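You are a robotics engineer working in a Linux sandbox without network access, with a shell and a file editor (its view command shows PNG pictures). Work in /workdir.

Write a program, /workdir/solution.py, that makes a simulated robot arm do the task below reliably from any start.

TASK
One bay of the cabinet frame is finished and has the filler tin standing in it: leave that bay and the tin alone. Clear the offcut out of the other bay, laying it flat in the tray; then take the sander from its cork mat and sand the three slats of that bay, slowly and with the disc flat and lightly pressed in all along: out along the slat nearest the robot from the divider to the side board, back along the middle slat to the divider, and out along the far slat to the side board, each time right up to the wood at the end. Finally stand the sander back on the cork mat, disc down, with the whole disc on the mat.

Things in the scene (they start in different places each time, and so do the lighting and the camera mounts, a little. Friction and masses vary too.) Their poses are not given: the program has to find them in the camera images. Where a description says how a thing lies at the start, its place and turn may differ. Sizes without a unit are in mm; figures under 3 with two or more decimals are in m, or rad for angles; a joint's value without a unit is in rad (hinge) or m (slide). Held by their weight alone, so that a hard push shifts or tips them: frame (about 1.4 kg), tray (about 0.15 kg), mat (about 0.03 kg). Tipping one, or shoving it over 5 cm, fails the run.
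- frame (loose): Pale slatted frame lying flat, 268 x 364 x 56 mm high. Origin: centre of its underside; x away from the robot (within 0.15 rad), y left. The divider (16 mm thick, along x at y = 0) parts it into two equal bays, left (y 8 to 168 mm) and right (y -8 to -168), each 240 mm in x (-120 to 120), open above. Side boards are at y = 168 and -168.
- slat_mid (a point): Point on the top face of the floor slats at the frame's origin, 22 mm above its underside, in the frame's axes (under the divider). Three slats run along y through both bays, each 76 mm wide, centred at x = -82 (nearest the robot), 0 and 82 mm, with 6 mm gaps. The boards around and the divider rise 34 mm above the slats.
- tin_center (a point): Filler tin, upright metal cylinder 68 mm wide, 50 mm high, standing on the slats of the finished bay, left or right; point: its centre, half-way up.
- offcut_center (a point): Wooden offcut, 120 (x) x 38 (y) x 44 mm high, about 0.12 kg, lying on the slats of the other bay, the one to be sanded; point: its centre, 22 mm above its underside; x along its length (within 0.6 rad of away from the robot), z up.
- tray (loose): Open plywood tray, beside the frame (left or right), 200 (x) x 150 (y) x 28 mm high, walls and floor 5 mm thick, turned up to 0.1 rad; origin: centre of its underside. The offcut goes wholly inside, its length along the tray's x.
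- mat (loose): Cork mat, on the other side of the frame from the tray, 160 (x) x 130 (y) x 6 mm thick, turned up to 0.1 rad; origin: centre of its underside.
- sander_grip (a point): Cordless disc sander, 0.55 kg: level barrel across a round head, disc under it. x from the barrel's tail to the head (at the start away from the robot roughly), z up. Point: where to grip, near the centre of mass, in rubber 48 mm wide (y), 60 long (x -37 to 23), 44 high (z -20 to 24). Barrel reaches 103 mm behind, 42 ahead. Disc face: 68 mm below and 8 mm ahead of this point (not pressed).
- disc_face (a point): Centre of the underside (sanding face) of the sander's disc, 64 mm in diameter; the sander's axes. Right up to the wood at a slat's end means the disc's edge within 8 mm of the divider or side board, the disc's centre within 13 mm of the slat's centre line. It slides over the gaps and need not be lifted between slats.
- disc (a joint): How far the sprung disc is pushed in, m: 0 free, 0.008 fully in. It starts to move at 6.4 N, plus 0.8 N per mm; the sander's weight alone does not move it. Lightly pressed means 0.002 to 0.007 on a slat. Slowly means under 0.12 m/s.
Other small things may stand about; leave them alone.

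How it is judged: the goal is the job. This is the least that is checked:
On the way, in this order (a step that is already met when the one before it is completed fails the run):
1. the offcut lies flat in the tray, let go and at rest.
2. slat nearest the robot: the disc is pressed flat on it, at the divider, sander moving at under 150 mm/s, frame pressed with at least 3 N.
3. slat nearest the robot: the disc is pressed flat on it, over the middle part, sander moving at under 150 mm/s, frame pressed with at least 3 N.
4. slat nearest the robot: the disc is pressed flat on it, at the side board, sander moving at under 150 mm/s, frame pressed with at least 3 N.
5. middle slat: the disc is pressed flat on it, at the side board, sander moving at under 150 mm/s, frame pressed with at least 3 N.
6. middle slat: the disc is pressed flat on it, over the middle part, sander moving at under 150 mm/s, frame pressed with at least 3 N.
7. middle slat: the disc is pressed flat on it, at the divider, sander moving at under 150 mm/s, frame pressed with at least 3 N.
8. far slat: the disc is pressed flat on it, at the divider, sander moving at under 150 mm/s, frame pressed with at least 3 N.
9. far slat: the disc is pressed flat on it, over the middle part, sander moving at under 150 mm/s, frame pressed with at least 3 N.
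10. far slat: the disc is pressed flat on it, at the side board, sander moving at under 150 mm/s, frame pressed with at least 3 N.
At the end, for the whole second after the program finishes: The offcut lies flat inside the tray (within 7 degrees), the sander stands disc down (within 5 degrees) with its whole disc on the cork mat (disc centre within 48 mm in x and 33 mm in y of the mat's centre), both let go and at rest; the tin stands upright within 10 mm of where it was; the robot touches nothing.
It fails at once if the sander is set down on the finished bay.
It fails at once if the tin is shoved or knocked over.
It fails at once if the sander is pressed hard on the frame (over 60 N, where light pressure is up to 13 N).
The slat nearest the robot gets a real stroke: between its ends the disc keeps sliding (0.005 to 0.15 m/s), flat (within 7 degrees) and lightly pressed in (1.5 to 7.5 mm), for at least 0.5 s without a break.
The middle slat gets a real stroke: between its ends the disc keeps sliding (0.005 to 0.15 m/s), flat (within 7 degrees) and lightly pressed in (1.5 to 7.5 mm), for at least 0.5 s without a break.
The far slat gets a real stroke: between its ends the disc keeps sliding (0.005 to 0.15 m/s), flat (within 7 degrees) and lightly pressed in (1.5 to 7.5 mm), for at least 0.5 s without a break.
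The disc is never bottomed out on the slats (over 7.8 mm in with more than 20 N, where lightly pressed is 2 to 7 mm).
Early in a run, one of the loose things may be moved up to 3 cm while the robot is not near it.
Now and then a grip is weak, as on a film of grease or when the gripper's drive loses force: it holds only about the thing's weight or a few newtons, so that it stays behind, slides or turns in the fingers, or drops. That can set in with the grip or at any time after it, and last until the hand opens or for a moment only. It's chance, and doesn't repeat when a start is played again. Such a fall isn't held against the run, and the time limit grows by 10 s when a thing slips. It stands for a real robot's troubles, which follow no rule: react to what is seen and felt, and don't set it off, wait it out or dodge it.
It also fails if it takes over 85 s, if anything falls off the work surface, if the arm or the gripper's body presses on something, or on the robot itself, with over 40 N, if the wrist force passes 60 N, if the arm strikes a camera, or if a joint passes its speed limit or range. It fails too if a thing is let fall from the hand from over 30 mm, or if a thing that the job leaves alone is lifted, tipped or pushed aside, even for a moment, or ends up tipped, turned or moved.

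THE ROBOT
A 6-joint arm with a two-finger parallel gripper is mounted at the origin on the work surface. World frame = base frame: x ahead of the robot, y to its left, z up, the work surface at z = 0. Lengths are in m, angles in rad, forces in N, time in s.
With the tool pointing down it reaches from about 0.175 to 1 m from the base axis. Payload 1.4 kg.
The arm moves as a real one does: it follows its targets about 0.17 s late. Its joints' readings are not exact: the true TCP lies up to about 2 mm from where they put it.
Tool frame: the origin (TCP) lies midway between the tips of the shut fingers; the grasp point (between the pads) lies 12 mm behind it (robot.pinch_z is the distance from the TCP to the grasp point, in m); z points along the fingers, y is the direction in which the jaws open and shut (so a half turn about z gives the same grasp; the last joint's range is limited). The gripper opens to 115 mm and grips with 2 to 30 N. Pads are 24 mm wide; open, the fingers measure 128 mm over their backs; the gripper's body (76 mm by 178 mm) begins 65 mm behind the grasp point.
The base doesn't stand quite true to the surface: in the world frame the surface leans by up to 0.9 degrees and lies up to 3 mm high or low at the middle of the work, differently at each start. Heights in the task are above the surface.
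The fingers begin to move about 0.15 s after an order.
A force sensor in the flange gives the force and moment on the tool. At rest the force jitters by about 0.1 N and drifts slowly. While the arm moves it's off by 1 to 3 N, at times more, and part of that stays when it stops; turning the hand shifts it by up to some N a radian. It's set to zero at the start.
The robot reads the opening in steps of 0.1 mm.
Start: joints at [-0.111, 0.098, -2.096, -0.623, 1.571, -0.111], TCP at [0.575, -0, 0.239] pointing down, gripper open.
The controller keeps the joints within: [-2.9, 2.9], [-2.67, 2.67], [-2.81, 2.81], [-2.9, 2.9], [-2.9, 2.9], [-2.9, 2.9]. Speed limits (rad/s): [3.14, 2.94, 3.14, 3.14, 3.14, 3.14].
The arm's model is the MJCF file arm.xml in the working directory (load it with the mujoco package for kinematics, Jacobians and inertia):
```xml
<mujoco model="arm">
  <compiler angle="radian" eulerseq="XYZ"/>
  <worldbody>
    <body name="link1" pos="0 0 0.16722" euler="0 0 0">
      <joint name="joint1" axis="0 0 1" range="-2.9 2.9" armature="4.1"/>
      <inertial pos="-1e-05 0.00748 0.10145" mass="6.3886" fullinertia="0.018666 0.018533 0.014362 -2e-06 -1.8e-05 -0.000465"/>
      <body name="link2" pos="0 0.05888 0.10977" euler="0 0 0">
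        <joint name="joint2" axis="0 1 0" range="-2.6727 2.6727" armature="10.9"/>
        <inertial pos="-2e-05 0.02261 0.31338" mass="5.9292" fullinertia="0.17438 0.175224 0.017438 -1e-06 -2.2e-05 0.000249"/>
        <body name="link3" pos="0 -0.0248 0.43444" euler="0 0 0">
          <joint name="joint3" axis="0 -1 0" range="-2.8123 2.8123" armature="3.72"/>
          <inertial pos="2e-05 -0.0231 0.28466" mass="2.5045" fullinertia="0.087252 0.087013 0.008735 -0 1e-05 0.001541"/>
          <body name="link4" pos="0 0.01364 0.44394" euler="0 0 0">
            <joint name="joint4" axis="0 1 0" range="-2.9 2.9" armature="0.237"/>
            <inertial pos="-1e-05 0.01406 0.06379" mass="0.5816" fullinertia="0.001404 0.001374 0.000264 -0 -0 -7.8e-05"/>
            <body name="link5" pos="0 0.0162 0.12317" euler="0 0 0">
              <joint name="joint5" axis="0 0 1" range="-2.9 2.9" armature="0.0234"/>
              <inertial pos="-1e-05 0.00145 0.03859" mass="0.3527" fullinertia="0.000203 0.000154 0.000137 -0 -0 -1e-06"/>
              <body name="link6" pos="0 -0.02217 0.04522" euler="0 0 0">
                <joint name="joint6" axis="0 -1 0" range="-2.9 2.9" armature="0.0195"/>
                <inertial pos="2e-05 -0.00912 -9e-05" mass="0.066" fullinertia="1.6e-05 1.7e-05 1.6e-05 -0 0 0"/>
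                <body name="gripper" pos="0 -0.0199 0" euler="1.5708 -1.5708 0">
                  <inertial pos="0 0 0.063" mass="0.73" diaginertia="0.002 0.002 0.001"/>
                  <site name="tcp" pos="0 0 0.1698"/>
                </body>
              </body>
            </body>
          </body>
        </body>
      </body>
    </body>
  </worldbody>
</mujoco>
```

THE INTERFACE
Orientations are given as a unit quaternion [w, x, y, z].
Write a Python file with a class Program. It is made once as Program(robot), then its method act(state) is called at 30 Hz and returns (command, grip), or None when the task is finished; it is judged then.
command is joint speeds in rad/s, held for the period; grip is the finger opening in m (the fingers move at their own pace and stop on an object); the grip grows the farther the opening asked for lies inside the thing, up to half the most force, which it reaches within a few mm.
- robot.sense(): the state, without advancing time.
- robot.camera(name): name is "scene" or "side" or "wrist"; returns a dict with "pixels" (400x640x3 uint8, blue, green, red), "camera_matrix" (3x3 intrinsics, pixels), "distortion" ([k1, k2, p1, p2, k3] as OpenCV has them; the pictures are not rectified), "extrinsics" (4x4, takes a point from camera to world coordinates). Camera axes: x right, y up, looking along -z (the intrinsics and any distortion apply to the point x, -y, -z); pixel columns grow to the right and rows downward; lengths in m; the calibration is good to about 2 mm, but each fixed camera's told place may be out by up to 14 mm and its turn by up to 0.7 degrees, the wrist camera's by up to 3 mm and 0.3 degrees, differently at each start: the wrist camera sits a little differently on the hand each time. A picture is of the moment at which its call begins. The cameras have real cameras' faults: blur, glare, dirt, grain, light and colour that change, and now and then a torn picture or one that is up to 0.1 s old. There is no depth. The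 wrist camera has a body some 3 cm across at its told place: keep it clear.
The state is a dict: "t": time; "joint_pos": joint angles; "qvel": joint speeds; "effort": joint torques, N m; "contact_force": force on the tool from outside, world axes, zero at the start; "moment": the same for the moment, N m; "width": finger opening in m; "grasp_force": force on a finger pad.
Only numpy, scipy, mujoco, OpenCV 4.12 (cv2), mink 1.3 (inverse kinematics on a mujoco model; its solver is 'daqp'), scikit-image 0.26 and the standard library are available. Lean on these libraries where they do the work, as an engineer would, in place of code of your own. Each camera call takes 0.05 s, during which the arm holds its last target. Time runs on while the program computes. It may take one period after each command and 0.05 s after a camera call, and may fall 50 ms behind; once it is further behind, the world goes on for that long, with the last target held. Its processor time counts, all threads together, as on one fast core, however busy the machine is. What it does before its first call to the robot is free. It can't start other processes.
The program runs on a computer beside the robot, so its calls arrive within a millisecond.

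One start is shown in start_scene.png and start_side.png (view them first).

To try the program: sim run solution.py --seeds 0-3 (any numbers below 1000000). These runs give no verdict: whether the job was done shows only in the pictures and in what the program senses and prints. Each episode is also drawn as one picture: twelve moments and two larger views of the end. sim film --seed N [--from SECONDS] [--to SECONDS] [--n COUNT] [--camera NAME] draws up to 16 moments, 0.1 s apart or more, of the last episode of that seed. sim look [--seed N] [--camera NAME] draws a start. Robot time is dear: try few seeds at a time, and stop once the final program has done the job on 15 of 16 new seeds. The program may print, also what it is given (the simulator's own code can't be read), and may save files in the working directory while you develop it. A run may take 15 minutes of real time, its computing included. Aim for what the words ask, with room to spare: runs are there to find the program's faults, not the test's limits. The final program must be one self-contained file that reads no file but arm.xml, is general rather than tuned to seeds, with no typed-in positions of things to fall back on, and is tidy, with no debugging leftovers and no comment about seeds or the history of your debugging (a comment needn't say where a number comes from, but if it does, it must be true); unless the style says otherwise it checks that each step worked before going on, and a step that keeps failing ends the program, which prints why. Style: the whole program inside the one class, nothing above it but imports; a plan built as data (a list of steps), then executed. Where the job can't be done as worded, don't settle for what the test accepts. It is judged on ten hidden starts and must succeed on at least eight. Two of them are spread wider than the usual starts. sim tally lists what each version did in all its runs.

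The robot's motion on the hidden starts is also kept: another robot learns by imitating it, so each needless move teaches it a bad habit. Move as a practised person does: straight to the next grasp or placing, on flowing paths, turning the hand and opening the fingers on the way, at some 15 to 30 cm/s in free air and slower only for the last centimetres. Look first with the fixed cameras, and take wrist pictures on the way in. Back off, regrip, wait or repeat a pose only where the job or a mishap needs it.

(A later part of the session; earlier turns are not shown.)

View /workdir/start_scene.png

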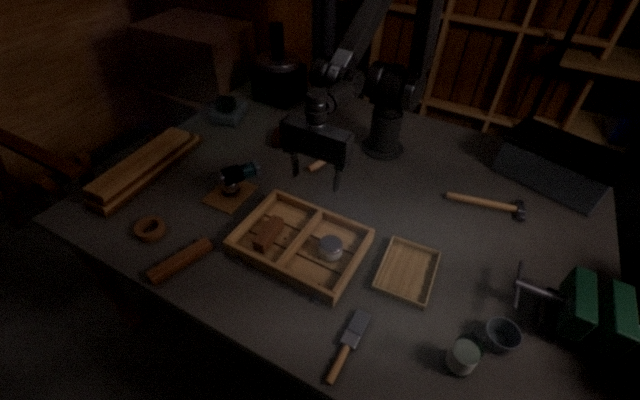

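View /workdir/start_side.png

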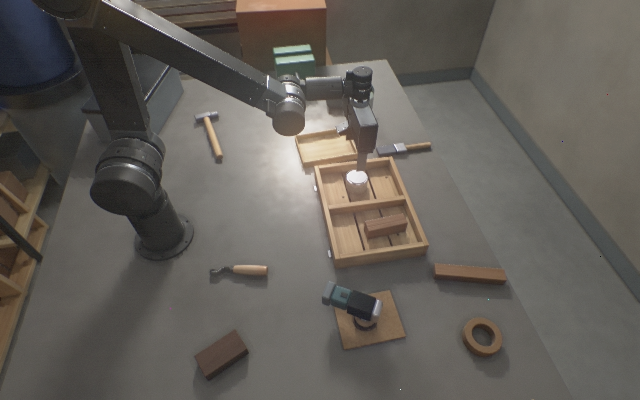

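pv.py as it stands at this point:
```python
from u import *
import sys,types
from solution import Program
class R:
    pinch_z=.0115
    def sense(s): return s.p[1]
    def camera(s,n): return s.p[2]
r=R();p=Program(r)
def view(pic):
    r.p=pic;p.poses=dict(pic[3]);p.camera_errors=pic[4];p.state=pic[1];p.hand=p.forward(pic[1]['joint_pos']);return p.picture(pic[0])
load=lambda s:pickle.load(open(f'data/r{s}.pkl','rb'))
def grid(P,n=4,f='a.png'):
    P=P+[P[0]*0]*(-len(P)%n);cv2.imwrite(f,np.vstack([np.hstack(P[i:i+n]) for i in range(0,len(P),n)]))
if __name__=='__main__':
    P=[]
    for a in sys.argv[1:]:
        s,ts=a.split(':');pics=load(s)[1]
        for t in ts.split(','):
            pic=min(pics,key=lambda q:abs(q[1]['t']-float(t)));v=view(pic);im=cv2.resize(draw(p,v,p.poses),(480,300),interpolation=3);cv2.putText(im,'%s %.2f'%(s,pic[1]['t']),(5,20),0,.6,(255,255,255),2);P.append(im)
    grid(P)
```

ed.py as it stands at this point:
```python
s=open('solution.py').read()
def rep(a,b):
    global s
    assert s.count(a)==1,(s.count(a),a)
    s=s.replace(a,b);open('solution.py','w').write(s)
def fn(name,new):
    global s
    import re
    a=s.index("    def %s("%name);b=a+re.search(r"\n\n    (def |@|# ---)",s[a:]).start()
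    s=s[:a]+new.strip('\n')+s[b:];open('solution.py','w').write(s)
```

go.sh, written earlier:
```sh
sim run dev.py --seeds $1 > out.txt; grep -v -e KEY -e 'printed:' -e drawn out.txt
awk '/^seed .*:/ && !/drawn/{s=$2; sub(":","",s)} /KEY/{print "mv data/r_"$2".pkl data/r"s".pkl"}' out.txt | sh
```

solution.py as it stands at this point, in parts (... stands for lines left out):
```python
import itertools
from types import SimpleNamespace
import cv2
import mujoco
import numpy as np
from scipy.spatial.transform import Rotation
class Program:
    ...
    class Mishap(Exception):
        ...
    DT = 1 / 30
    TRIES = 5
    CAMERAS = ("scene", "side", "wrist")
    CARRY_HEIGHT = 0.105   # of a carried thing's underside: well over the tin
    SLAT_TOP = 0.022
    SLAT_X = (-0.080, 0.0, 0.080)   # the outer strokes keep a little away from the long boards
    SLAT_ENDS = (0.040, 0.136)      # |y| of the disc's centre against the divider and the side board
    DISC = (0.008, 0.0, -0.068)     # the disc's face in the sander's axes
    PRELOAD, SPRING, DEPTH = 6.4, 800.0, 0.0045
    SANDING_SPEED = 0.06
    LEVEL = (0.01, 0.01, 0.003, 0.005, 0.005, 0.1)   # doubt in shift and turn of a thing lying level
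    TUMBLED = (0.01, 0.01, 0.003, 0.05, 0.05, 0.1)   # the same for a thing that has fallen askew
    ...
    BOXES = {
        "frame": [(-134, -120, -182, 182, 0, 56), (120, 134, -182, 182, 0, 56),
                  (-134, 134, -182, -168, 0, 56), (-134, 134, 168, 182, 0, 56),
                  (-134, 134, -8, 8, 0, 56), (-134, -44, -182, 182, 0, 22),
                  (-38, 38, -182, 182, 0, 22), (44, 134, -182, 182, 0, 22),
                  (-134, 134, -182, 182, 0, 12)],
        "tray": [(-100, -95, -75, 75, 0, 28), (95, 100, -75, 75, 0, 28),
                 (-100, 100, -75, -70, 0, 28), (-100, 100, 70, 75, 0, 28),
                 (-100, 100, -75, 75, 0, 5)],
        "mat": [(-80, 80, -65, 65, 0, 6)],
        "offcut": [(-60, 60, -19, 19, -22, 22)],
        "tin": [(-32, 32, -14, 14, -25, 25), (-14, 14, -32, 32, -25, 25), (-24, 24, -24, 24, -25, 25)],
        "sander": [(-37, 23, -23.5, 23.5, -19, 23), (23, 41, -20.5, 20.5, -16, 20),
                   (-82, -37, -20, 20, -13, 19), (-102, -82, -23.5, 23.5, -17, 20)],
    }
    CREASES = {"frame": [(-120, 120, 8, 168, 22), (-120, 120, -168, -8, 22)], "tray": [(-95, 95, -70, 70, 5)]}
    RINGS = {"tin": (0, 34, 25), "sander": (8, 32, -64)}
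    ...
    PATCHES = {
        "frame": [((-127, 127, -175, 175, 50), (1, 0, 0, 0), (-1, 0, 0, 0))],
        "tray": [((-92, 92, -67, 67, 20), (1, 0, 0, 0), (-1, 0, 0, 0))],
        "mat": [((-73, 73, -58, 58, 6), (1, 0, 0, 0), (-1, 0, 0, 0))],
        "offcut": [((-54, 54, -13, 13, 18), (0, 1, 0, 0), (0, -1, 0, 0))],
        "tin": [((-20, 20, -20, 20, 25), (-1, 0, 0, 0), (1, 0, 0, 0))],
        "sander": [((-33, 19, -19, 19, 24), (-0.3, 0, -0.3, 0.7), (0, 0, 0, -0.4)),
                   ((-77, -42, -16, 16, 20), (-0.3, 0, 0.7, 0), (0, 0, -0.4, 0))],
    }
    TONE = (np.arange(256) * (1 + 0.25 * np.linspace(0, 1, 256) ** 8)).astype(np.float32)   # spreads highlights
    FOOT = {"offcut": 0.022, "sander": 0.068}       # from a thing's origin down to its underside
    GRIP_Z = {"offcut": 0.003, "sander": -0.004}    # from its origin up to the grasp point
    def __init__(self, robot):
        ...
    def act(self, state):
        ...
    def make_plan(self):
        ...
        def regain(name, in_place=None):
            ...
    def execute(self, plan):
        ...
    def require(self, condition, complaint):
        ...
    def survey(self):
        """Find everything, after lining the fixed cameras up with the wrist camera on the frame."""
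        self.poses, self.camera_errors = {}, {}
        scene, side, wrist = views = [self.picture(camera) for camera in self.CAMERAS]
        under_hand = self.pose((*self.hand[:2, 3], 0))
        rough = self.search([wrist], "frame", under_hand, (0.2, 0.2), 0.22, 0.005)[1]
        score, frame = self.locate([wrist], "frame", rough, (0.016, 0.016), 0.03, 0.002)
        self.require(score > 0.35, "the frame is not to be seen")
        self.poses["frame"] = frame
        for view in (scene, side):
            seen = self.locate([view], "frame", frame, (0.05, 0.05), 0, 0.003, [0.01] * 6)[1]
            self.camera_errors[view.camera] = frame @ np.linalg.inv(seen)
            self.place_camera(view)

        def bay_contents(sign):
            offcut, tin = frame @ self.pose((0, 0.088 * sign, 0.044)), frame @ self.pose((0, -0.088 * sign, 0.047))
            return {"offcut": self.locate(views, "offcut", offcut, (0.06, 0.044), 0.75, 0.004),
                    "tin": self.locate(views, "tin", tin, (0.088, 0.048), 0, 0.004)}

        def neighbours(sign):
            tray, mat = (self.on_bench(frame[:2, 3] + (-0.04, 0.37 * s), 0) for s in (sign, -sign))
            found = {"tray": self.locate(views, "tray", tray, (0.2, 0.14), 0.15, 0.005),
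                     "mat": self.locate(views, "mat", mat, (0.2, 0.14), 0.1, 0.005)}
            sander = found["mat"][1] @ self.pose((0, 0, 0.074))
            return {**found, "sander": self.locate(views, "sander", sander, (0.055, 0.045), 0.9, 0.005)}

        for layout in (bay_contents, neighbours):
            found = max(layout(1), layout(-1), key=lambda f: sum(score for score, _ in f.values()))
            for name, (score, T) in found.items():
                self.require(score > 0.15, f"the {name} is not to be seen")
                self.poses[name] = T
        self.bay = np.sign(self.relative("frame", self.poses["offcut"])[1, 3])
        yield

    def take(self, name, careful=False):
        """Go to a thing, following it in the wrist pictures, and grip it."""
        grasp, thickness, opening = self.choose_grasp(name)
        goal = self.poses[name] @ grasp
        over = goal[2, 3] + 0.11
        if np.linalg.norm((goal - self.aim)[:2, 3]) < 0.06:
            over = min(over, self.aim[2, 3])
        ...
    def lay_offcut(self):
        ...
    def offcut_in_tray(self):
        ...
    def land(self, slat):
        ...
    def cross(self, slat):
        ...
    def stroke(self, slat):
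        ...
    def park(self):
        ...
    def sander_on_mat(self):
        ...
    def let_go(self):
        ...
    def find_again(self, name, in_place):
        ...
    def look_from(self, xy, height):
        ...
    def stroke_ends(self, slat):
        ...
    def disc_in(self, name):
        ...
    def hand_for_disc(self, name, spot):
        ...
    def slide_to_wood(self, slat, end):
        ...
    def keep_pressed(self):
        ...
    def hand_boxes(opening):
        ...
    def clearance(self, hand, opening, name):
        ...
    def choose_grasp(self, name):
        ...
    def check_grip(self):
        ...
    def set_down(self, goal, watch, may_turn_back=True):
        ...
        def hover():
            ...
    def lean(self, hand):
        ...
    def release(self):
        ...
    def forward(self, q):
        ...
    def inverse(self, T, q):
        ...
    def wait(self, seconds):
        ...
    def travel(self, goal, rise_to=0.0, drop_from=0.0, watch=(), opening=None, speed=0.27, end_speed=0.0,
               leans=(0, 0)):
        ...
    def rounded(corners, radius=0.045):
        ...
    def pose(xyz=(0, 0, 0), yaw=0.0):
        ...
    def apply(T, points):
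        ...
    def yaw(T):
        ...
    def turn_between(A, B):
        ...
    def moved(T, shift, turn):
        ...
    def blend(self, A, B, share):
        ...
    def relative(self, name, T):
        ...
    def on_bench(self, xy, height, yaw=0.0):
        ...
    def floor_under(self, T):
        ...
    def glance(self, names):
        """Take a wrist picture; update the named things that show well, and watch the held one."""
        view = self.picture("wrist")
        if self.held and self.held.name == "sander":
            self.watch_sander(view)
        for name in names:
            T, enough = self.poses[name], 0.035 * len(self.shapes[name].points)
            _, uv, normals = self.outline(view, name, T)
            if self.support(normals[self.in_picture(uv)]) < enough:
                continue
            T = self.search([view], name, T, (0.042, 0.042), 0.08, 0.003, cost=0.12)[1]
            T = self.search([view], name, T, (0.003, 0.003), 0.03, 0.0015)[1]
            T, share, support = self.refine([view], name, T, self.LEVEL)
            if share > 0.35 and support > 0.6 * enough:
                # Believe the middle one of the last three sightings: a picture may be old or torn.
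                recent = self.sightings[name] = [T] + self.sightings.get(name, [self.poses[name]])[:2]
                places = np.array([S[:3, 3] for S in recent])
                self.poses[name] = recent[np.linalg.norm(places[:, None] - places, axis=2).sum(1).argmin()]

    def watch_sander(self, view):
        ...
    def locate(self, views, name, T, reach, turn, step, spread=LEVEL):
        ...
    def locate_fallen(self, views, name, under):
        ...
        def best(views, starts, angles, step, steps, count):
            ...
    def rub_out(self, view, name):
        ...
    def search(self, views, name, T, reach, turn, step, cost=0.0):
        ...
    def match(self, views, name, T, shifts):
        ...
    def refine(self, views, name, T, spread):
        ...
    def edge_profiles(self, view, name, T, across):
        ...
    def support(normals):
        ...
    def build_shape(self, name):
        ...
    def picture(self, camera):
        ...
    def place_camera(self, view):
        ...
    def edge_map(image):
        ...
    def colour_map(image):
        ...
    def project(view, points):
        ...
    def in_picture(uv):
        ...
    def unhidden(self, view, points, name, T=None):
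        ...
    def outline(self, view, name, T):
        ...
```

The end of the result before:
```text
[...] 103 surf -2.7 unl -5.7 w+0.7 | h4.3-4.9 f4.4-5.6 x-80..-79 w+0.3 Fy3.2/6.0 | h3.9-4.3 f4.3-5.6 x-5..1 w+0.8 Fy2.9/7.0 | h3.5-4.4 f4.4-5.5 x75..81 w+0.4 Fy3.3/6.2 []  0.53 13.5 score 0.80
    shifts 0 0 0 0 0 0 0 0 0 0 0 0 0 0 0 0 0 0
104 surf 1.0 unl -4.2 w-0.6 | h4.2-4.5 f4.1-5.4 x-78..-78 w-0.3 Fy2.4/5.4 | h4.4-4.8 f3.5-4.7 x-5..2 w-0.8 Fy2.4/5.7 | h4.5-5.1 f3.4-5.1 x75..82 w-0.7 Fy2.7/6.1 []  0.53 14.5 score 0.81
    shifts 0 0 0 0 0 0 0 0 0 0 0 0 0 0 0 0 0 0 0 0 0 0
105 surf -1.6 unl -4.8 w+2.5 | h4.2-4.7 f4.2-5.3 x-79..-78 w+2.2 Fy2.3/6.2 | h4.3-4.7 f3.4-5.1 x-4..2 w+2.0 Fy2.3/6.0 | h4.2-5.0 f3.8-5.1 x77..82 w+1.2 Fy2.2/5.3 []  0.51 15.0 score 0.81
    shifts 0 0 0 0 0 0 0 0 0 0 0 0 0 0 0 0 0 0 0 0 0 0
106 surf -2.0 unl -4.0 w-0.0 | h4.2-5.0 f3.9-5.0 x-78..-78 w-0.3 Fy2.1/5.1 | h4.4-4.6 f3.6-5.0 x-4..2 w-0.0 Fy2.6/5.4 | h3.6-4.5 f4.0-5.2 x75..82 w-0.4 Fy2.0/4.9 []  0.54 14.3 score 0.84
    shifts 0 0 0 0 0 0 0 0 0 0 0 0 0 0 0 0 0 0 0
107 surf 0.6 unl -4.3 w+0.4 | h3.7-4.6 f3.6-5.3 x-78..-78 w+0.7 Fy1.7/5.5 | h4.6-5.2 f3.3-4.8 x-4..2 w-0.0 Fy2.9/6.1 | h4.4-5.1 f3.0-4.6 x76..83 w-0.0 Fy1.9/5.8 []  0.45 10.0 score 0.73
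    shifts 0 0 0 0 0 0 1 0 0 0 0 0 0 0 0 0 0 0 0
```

```bash
cd /workdir; cat > au.py <<'E'
from pv import *
import glob,os
P=[]
for s in sys.argv[1:]:
    log,pics,txt=load(s);a=[l for l in log if l['frame'] is not None][0]['poses'];b=log[-1]['poses']
    mv={n:(six(b[n])-six(a[n]))[[0,1,5]].round().tolist() for n in('frame','tray','mat')}
    C=[l for l in log if l['contact']];t=np.array([l['t'] for l in C]);D=np.array([(np.linalg.inv(l['frame'])@l['hand']@l['in_hand']@[.008,0,-.068,1])[:3]*1e3 for l in C])
    y=abs(D[:,1]-np.median([l['contact']['wall_shift'] for l in C])*1e3)
    z=[round(float(((abs(D[:,0]-x)<10)&(abs(y-e)<6)).sum()/30),2) for x,e in((-82,40),(-82,136),(0,136),(0,40),(82,40),(82,136))]
    v0=view(pics[2]);p.poses=dict(a);t0=p.locate([v0],'tin',a['tin'],(.01,.01),0,.002)[1]
    q=[q for q in pics if q[1]['t']<=[l['t'] for l in log if l['mark']=='cross2'][0]+.1][-1];v=view(q);F=q[3]['frame']
    Fs=[p.refine([view(k)],'frame',F,p.LEVEL) for k in pics if k[1]['t']>t[-1] and k[0]=='wrist'];Fe=max(Fs,key=lambda f:f[2])[0]
    print(s,mv,'dwell',z,'vmax %.0f'%(np.linalg.norm(np.diff(D,axis=0),axis=1)/np.diff(t)).max(),'frame shift in sanding',(six(Fe)-six(F))[[0,1,5]])
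    far=[q for q in pics if q[1]['t']<=t[-1]+.06][-1]
    f=cv2.imread(max(glob.glob(f'pics/film_*_{s}.png'),key=os.path.getmtime))
    P.append(np.hstack([far[2]['pixels'][30:330,170:470],cv2.resize(f[675:,600:],(393,300),interpolation=3)]))
grid(P,2)
E
python3 au.py $(seq 100 107)
```

View /workdir/a.png

```text
100 {'frame': [0.0, -0.0, 0.0], 'tray': [-1.0, 2.0, -1.0], 'mat': [-1.0, -2.0, -0.0]} dwell [0.8, 0.8, 0.47, 0.83, 0.37, 0.4] vmax 67 frame shift in sanding [ 0.1   0.07 -0.02]
101 {'frame': [0.0, 1.0, 0.0], 'tray': [-21.0, 1.0, 0.0], 'mat': [1.0, 1.0, 1.0]} dwell [0.73, 0.83, 0.5, 0.83, 0.47, 0.5] vmax 67 frame shift in sanding [ 0.82 -0.69  0.14]
102 {'frame': [0.0, 0.0, 0.0], 'tray': [-18.0, -2.0, -0.0], 'mat': [7.0, 13.0, -6.0]} dwell [0.77, 0.8, 0.43, 0.8, 0.43, 0.43] vmax 70 frame shift in sanding [-0.02  0.22  0.02]
103 {'frame': [0.0, 1.0, -0.0], 'tray': [-10.0, -9.0, 0.0], 'mat': [0.0, 3.0, -0.0]} dwell [0.87, 0.8, 0.43, 0.87, 0.43, 0.4] vmax 67 frame shift in sanding [-0.27 -0.5   0.06]
104 {'frame': [-0.0, 0.0, 0.0], 'tray': [-21.0, -11.0, -1.0], 'mat': [-1.0, -4.0, 1.0]} dwell [0.8, 0.87, 0.43, 0.9, 0.43, 0.43] vmax 65 frame shift in sanding [-0.05  0.25  0.01]
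105 {'frame': [2.0, 0.0, 1.0], 'tray': [16.0, 25.0, 1.0], 'mat': [2.0, -0.0, -0.0]} dwell [0.97, 0.83, 0.47, 0.87, 0.43, 0.43] vmax 64 frame shift in sanding [ 0.23  0.14 -0.01]
106 {'frame': [0.0, -0.0, 0.0], 'tray': [22.0, -10.0, -0.0], 'mat': [-0.0, 0.0, 0.0]} dwell [0.8, 0.87, 0.47, 0.9, 0.43, 0.5] vmax 60 frame shift in sanding [-0.38  0.41  0.15]
107 {'frame': [0.0, 0.0, -0.0], 'tray': [-16.0, -22.0, 1.0], 'mat': [3.0, 3.0, -2.0]} dwell [0.77, 0.87, 0.43, 0.87, 0.43, 0.37] vmax 66 frame shift in sanding [ 0.47 -1.28  0.  ]
```

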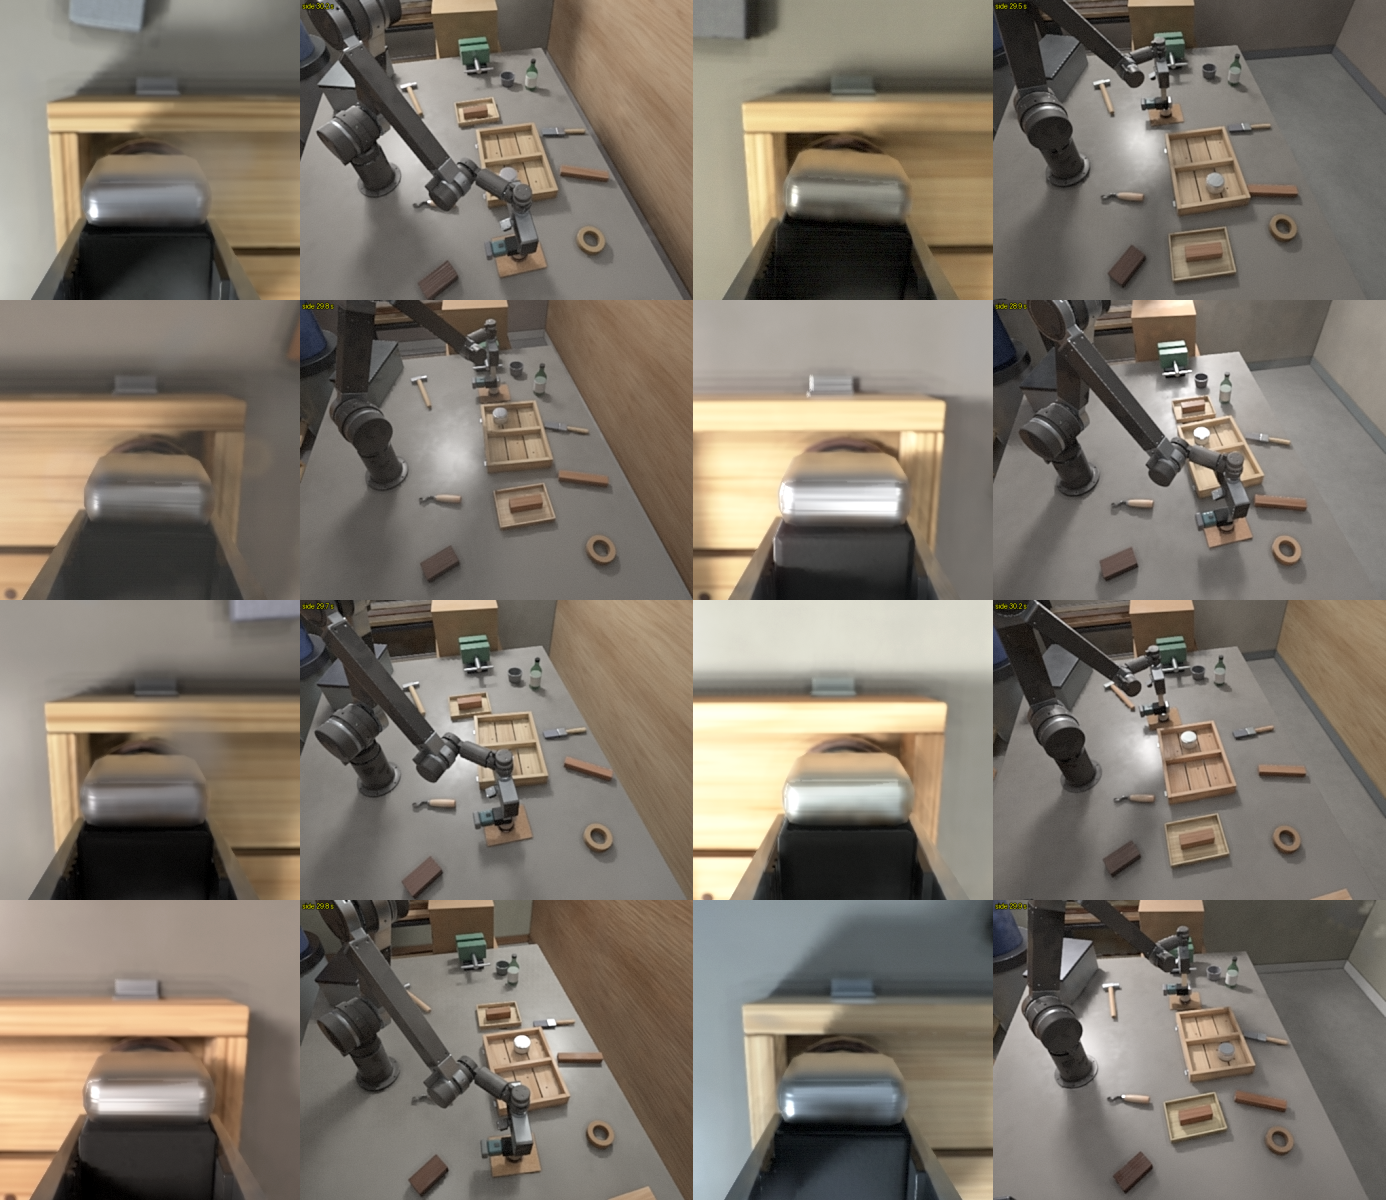

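```bash
cd /workdir; cat solution.py devtail.py > dev.py; cat >> dev.py <<'E'
    def make_plan(s): return [("a",[(s.survey,),(s.away,),(s.survey,)],[])]
    def away(s):
        F=s.poses['frame'];T=s.pose((.07*np.sign(.54-F[0,3]),-.08*np.sign(F[1,3]),0))@s.aim
        yield from s.travel(lambda:T); yield from s.wait(.3)
E
sh go.sh 200-219 | grep -v -e peaks -e ran -e 'Job done'; cat > t8.py <<'E'
from pv import *
class R2:
    def sense(s): return s.l[0][1]
    def camera(s,n): return s.l.pop(0)[2]
loc=p.locate;sc={}
def l2(v,n,*a):
    x=loc(v,n,*a);sc.setdefault(n,[]).append(round(float(x[0]),2));return x
p.locate=l2
for s in sys.argv[1:]:
    pics=load(s)[1];p.robot=R2();p.robot.l=list(pics);res=[]
    for k in (0,3):
        sc.clear();p.state=pics[k][1];p.hand=p.forward(p.state['joint_pos'])
        try: list(p.survey())
        except p.Mishap as e: print(e)
        res.append(dict(p.poses))
    a,b=res;F=six(a['frame'])
    print(s,F[[0,1,5]].round(),*[n[:3]+str((six(a[n])-F)[[0,1]].round().astype(int)) for n in('tray','mat')],{n:(six(b[n])-six(a[n]))[[0,1,5]].round().tolist() for n in b if abs(six(b[n])-six(a[n])).max()>6},*[n[:3]+str(v).replace(' ','').replace('0.','.') for n,v in sc.items()])
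E
OMP_NUM_THREADS=1 python3 t8.py $(seq 200 219)
```

```text
    2.1 s, a: the mat is not to be seen
20 run
200 [527. 103.  -4.] tra[-74 328] mat[-126 -346] {} fra[.51,.6,.88] off[.84,.17] tin[.9,.34] tra[.52,.18] mat[.48,.58] san[.39,.03]
201 [463.  21.  -1.] tra[ -60 -344] mat[-116  317] {} fra[.61,.6,.89] off[.52,.21] tin[.78,.43] tra[.26,.52] mat[.47,.53] san[-.01,.59]
202 [552.  29.   3.] tra[ -95 -317] mat[-88 332] {} fra[.68,.73,.96] off[.2,1.11] tin[.34,1.08] tra[.24,.92] mat[.75,.55] san[.05,.4]
203 [552. -99.  -4.] tra[-105  351] mat[ -71 -310] {} fra[.53,.8,1.08] off[.25,.87] tin[.29,1.29] tra[.95,.31] mat[.6,.65] san[.58,.0]
204 [617.   0.  -4.] tra[-121  305] mat[ -30 -338] {} fra[.67,.83,.95] off[.12,.71] tin[.29,.86] tra[.71,.37] mat[.76,.71] san[.88,.04]
205 [579. -44.  -7.] tra[  -5 -350] mat[-41 332] {'tray': [-8.0, 18.0, 0.0]} fra[.68,.65,.93] off[.98,.33] tin[1.28,.33] tra[.38,.68] mat[.52,.77] san[.01,.77]
the mat is not to be seen
206 [576.  55.  -2.] tra[ -81 -315] mat[-55 319] {} fra[.63,.66,.75] off[.19,.69] tin[.32,.73] tra[.21,1.02] mat[.78,.08] san[.02,.18]
207 [ 480. -105.    1.] tra[ -47 -309] mat[-33 336] {} fra[.52,.49,.74] off[.91,.04] tin[.47,.22] tra[.3,.51] mat[.55,.74] san[-.01,.65]
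208 [523.  -2.   0.] tra[-119 -357] mat[-55 338] {} fra[.79,.57,1.04] off[.15,.7] tin[.32,.73] tra[.21,.68] mat[.54,.61] san[.05,.59]
209 [560. -58.  -7.] tra[-103 -338] mat[-101  339] {'tin': [-6.0, -7.0, 0.0]} fra[.67,.45,.89] off[.51,.2] tin[.87,.41] tra[.28,.59] mat[.51,.79] san[-.07,.73]
210 [481.  17.   2.] tra[ -55 -337] mat[-137  311] {} fra[.57,.77,1.04] off[.36,.69] tin[.33,.97] tra[.36,.58] mat[.51,.49] san[-.01,.63]
211 [540. -47.   2.] tra[-89 356] mat[-114 -322] {} fra[.74,.85,1.12] off[1.09,.26] tin[1.39,.32] tra[.84,.26] mat[.61,.64] san[.65,.01]
212 [555.  -8.   4.] tra[-108 -316] mat[-113  322] {'mat': [1.0, 7.0, -4.0]} fra[.69,.6,1.01] off[.26,.62] tin[.36,1.22] tra[.24,.71] mat[.67,.68] san[.0,.85]
213 [561.  72.  -2.] tra[-93 330] mat[-109 -358] {'tin': [3.0, 6.0, -0.0]} fra[.65,.78,.8] off[.14,.97] tin[.4,.54] tra[.51,.32] mat[.72,.43] san[.7,.06]
214 [521. -96.   5.] tra[ -58 -319] mat[-60 349] {} fra[.51,.77,1.03] off[.64,.25] tin[1.11,.28] tra[.22,.65] mat[.53,.62] san[-.06,.45]
215 [581.  30.   5.] tra[-103  339] mat[ -59 -317] {'tray': [-18.0, -16.0, -0.0]} fra[.68,.79,.85] off[.52,.14] tin[1.15,.26] tra[.51,.33] mat[.86,.44] san[.98,.04]
216 [521. -73.   1.] tra[-145 -359] mat[-80 339] {} fra[.61,.51,.96] off[.32,.58] tin[.3,1.11] tra[.22,.51] mat[.38,.57] san[-.0,.49]
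217 [526. -42.   2.] tra[ -51 -362] mat[-111  335] {'mat': [-45.0, -45.0, 2.0]} fra[.69,.76,.69] off[.53,.13] tin[.83,.38] tra[.17,.53] mat[.39,.37] san[-.04,.52]
218 [565.  16.   2.] tra[ -77 -341] mat[-134  319] {} fra[.74,.62,.7] off[.24,.68] tin[.34,.77] tra[.15,.87] mat[.72,.42] san[.0,.44]
219 [500. -87.   7.] tra[ -61 -327] mat[-110  351] {} fra[.55,.72,1.12] off[.63,.12] tin[.93,.07] tra[.28,.64] mat[.6,.67] san[-.02,.61]
```

```bash
cd /workdir; python3 - <<'E'
from pv import *
P=[]
for s in (206,217):
    log,pics,txt=load(s);print('\n'.join(t for t in txt if 'mat' in t or 'sander' in t))
    for k in (0,1,3,4):
        v=view(pics[k]);p.camera_errors=pics[3][4];P.append(cv2.resize(draw(p,v,{})[60:330,230:530],None,fx=1.5,fy=1.5))
grid(P)
E
```

View /workdir/a.png

```text
0.00 mat 512.5 -261.7 1.4 -0.0 -0.1 4.2 | 0.35 30.8 score 0.69
0.00 sander 467.8 -213.0 76.0 -0.0 -0.1 5.0 | 0.27 30.1 score -0.05
0.00 mat 520.8 373.8 -3.2 -0.1 -0.1 6.0 | 0.52 56.0 score 0.56
0.00 sander 485.2 383.8 71.5 -0.1 -0.1 18.7 | 0.44 46.2 score 0.48
2.08 mat 516.3 -258.4 -1.8 -0.1 -0.1 4.1 | 0.50 59.6 score 0.78
2.08 sander 559.3 -306.9 69.6 -0.1 -0.1 4.7 | 0.27 45.2 score 0.02
2.08 mat 528.1 286.8 -2.5 -0.1 -0.0 2.9 | 0.34 12.7 score 0.08
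2.08 sander 481.4 331.8 72.6 -0.1 -0.0 -17.0 | 0.32 30.5 score 0.18
0.00 mat 456.5 -403.0 -6.1 -0.1 0.1 1.9 | 0.40 34.2 score 0.61
0.00 sander 411.4 -443.2 68.3 -0.1 0.1 2.0 | 0.27 30.8 score -0.03
0.00 mat 414.8 292.9 -1.3 -0.1 0.0 2.1 | 0.66 74.5 score 0.52
0.00 sander 415.8 287.8 72.3 -0.1 0.0 4.8 | 0.58 62.7 score 0.55
2.13 mat 458.6 -393.6 -0.2 -0.0 0.1 5.9 | 0.39 21.7 score 0.39
2.13 sander 447.6 -342.5 74.3 -0.0 0.1 -5.2 | 0.24 26.3 score -0.04
2.13 mat 369.3 247.7 0.1 -0.0 0.0 3.9 | 0.53 51.9 score 0.37
2.13 sander 414.5 287.3 73.8 -0.0 0.0 5.3 | 0.59 51.2 score 0.52
```

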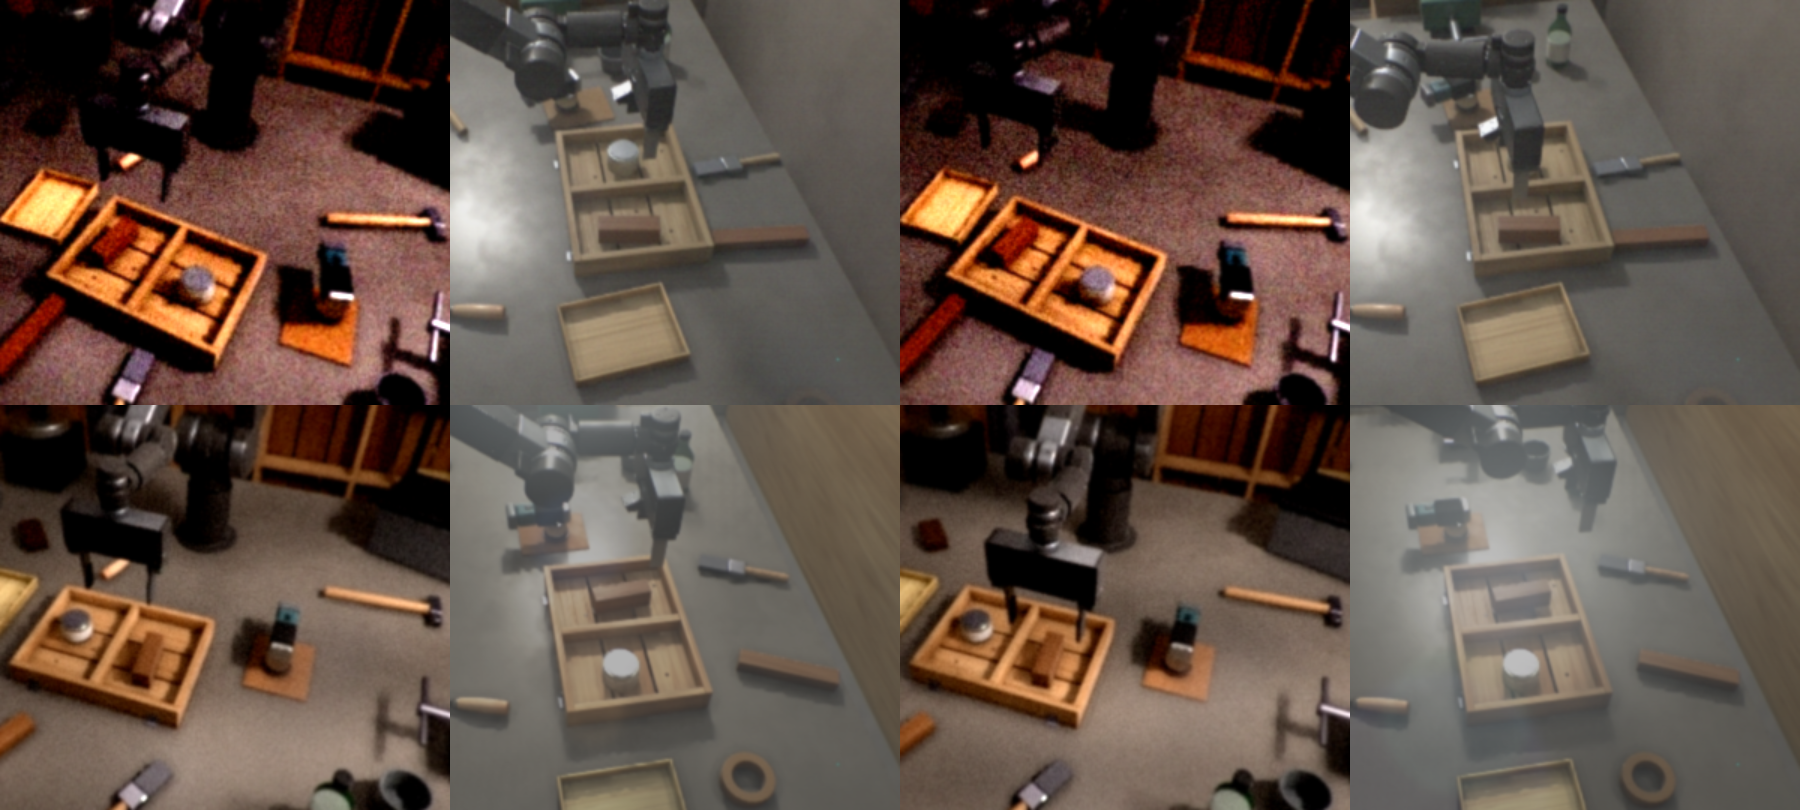

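```bash
cd /workdir; python3 - <<'E'
from ed import *
import ed
a=ed.s.index("        def neighbours(sign):");b=ed.s.index("        self.bay = np.sign")
rep(ed.s[a:b],'''        def neighbours(sign):
            tray, sander = (self.on_bench(frame[:2, 3] + (-0.05, 0.37 * s), z) for s, z in ((sign, 0), (-sign, 0.074)))
            sander = self.search(views, "sander", sander, (0.2, 0.14), 0.75, 0.007)[1]
            return {"tray": self.locate(views, "tray", tray, (0.19, 0.12), 0.15, 0.005),
                    "sander": self.locate(views, "sander", sander, (0.018, 0.018), 0.3, 0.003)}

        for view in views:
            self.rub_out(view, "frame")
        for layout in (bay_contents, neighbours):
            found = max(layout(1), layout(-1), key=lambda f: sum(score for score, _ in f.values()))
            for name, (score, T) in found.items():
                self.require(score > 0.15, f"the {name} is not to be seen")
                self.poses[name] = T
        under_sander = self.on_bench(self.poses["sander"][:2, 3], 0)
        score, self.poses["mat"] = self.locate(views, "mat", under_sander, (0.056, 0.04), 0.15, 0.004)
        self.require(score > 0.1, "the mat is not to be seen")
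''')
rep('''            T = self.search([view], name, T, (0.042, 0.042), 0.08, 0.003, cost=0.12)[1]''','''            reach = 0.054 if name in ("tray", "mat") else 0.042
            T = self.search([view], name, T, (reach, reach), 0.08, 0.003, cost=0.12)[1]''')
E
sed -i 's/    for k in (0,3):/    t=time.time()\n    for k in (0,3):/; s/print(s,F\[\[0,1,5\]\].round(),/print(s,round((time.time()-t)\/2,2),/' t8.py; OMP_NUM_THREADS=1 python3 t8.py $(seq 200 219)
cat > t9.py <<'E'
exec(open('t8.py').read().split('for s in sys')[0])
for s in sys.argv[1:]:
    log,pics,_=load(s);p.robot=R2();p.robot.l=list(pics);sc.clear();p.state=pics[0][1];p.hand=p.forward(p.state['joint_pos']);list(p.survey());a=pics[3][3];b=p.poses
    print(s,{n:(six(b[n])-six(a[n]))[[0,1,5]].round().tolist() for n in b if abs(six(b[n])-six(a[n])).max()>5},*[n[:3]+str(v).replace(' ','').replace('0.','.') for n,v in sc.items()])
E
OMP_NUM_THREADS=1 python3 t9.py A0 A1 A2 A3 A4 A5 6 7 8 9 10 11 20 21 22 $(seq 100 107)
```

```text
200 0.82 tra[-75 329] mat[-126 -346] {} fra[.51,.6,.88] off[.7,.14] tin[.74,.26] tra[.52,.18] san[.39,.08] mat[.48]
201 0.8 tra[ -60 -344] mat[-116  318] {} fra[.61,.6,.89] off[.41,.08] tin[.63,.26] tra[.28,.51] san[.05,.58] mat[.43]
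202 0.87 tra[ -95 -317] mat[-89 332] {} fra[.68,.73,.96] off[.05,1.03] tin[.25,.98] tra[.25,.92] san[.05,.41] mat[.54]
203 0.85 tra[-105  351] mat[ -71 -310] {} fra[.53,.8,1.08] off[.14,.8] tin[.25,1.01] tra[.95,.26] san[.59,.01] mat[.59]
204 0.85 tra[-121  305] mat[ -30 -338] {} fra[.67,.83,.95] off[.12,.68] tin[.23,.7] tra[.72,.37] san[.89,.16] mat[.78]
205 0.76 tra[  -5 -350] mat[-40 332] {'tray': [-8.0, 18.0, 0.0]} fra[.68,.65,.93] off[.89,.25] tin[1.09,.22] tra[.36,.68] san[.05,.76] mat[.78]
206 0.74 tra[ -81 -315] mat[-54 321] {'tin': [3.0, -6.0, -0.0]} fra[.63,.66,.75] off[.08,.6] tin[.3,.59] tra[.2,1.02] san[.02,.6] mat[.2]
207 0.75 tra[ -47 -309] mat[-33 336] {} fra[.52,.49,.74] off[.81,.11] tin[.32,.17] tra[.27,.5] san[.12,.66] mat[.73]
208 0.81 tra[-119 -357] mat[-54 338] {} fra[.79,.57,1.04] off[.2,.67] tin[.14,.62] tra[.19,.68] san[.07,.59] mat[.58]
209 0.84 tra[-103 -338] mat[-101  339] {'tin': [-5.0, -7.0, 0.0]} fra[.67,.45,.89] off[.48,.14] tin[.67,.16] tra[.28,.59] san[.05,.72] mat[.74]
210 0.8 tra[ -55 -337] mat[-137  315] {} fra[.57,.77,1.04] off[.21,.62] tin[.16,.78] tra[.34,.58] san[.08,.63] mat[.51]
211 0.83 tra[-89 356] mat[-115 -322] {} fra[.74,.85,1.12] off[1.04,.21] tin[1.04,.28] tra[.84,.26] san[.65,.02] mat[.56]
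212 0.8 tra[-108 -316] mat[-113  322] {'mat': [1.0, 7.0, -4.0]} fra[.69,.6,1.01] off[.22,.51] tin[.22,1.07] tra[.24,.71] san[.13,.84] mat[.64]
213 0.79 tra[-93 330] mat[-109 -358] {'tin': [3.0, 6.0, -0.0]} fra[.65,.78,.8] off[.15,.96] tin[.28,.46] tra[.48,.32] san[.71,.11] mat[.72]
214 0.77 tra[ -58 -319] mat[-60 349] {} fra[.51,.77,1.03] off[.56,.2] tin[.95,.11] tra[.22,.65] san[.09,.44] mat[.6]
215 0.91 tra[-103  339] mat[ -59 -317] {'tray': [-18.0, -16.0, -0.0]} fra[.68,.79,.85] off[.48,.15] tin[.97,.2] tra[.51,.33] san[.97,.11] mat[.9]
216 0.75 tra[-145 -359] mat[-80 339] {} fra[.61,.51,.96] off[.28,.5] tin[.06,.84] tra[.22,.51] san[.1,.5] mat[.56]
217 0.72 tra[ -51 -362] mat[-111  335] {'mat': [-45.0, -45.0, 1.0]} fra[.69,.76,.69] off[.44,.18] tin[.67,.22] tra[.16,.53] san[.08,.52] mat[.33]
218 0.76 tra[ -77 -341] mat[-134  318] {'mat': [-6.0, 0.0, -4.0]} fra[.74,.62,.7] off[.21,.64] tin[.19,.71] tra[.11,.87] san[.06,.44] mat[.41]
219 0.75 tra[ -61 -327] mat[-110  351] {} fra[.55,.72,1.12] off[.63,.05] tin[.86,.01] tra[.28,.63] san[.11,.61] mat[.66]
A0 {} fra[.72,.77,.83] off[.47,.25] tin[.93,.12] tra[.25,.86] san[.03,.48] mat[.46]
A1 {} fra[.8,.87,1.05] off[.1,.91] tin[.27,.91] tra[.36,.65] san[.11,1.04] mat[.89]
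A2 {} fra[.84,.85,.83] off[.85,.16] tin[1.15,.34] tra[.31,.88] san[-.0,.44] mat[.55]
A3 {} fra[.84,.85,1.16] off[.15,.67] tin[.22,1.02] tra[.35,.73] san[.11,.63] mat[.83]
A4 {} fra[.96,.75,.9] off[.28,.52] tin[.19,1.15] tra[.89,.19] san[.48,.05] mat[.52]
A5 {} fra[.99,.65,.78] off[.66,.16] tin[.97,.35] tra[.61,.35] san[.65,.22] mat[.84]
6 {} fra[.88,.8,.89] off[.53,.21] tin[.92,.25] tra[.76,.34] san[.57,.17] mat[.8]
7 {} fra[.69,.8,.87] off[.62,.2] tin[.6,.28] tra[.2,.82] san[.01,.5] mat[.47]
8 {} fra[.75,.97,.9] off[.57,.27] tin[1.04,.13] tra[.93,.32] san[.6,.15] mat[.68]
9 {} fra[.67,.91,.91] off[.18,.44] tin[.21,.97] tra[.27,.76] san[.08,.51] mat[.66]
10 {'sander': [1.0, -1.0, -6.0]} fra[.95,.69,.92] off[.13,.51] tin[.11,.99] tra[.81,.26] san[.36,.01] mat[.7]
11 {} fra[.73,.75,.68] off[.49,.21] tin[1.21,.2] tra[.53,.3] san[.71,.12] mat[.75]
20 {'tray': [-5.0, -1.0, 0.0]} fra[.84,.63,1.06] off[.36,.19] tin[.96,.05] tra[.8,.25] san[.44,.11] mat[.49]
21 {} fra[.96,.76,.95] off[.24,.47] tin[.21,.83] tra[.33,.76] san[.07,.66] mat[.7]
22 {} fra[.98,.7,1.15] off[.1,.77] tin[.23,.93] tra[.9,.33] san[.63,.05] mat[.72]
100 {} fra[.9,.69,1.0] off[.65,.28] tin[.83,.32] tra[.81,.28] san[.55,.04] mat[.77]
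101 {} fra[.87,.72,1.0] off[.69,.04] tin[.89,.23] tra[.33,.72] san[.11,.57] mat[.72]
102 {} fra[.9,.75,.91] off[.1,.52] tin[.43,.75] tra[.19,.91] san[.03,.32] mat[.37]
103 {} fra[1.0,1.04,.83] off[.14,.82] tin[.27,.95] tra[.72,.31] san[.74,.1] mat[.93]
104 {} fra[.81,.66,.54] off[.78,.11] tin[.8,.32] tra[.56,.24] san[.53,.12] mat[.58]
105 {} fra[.73,.83,.88] off[.26,.6] tin[.2,1.05] tra[.31,.73] san[.05,.5] mat[.57]
106 {} fra[.95,.71,1.03] off[.26,.64] tin[.25,1.12] tra[1.04,.22] san[.71,-.02] mat[.78]
107 {} fra[.99,.91,.89] off[.63,.15] tin[.82,.25] tra[.26,.97] san[.01,.52] mat[.78]
```

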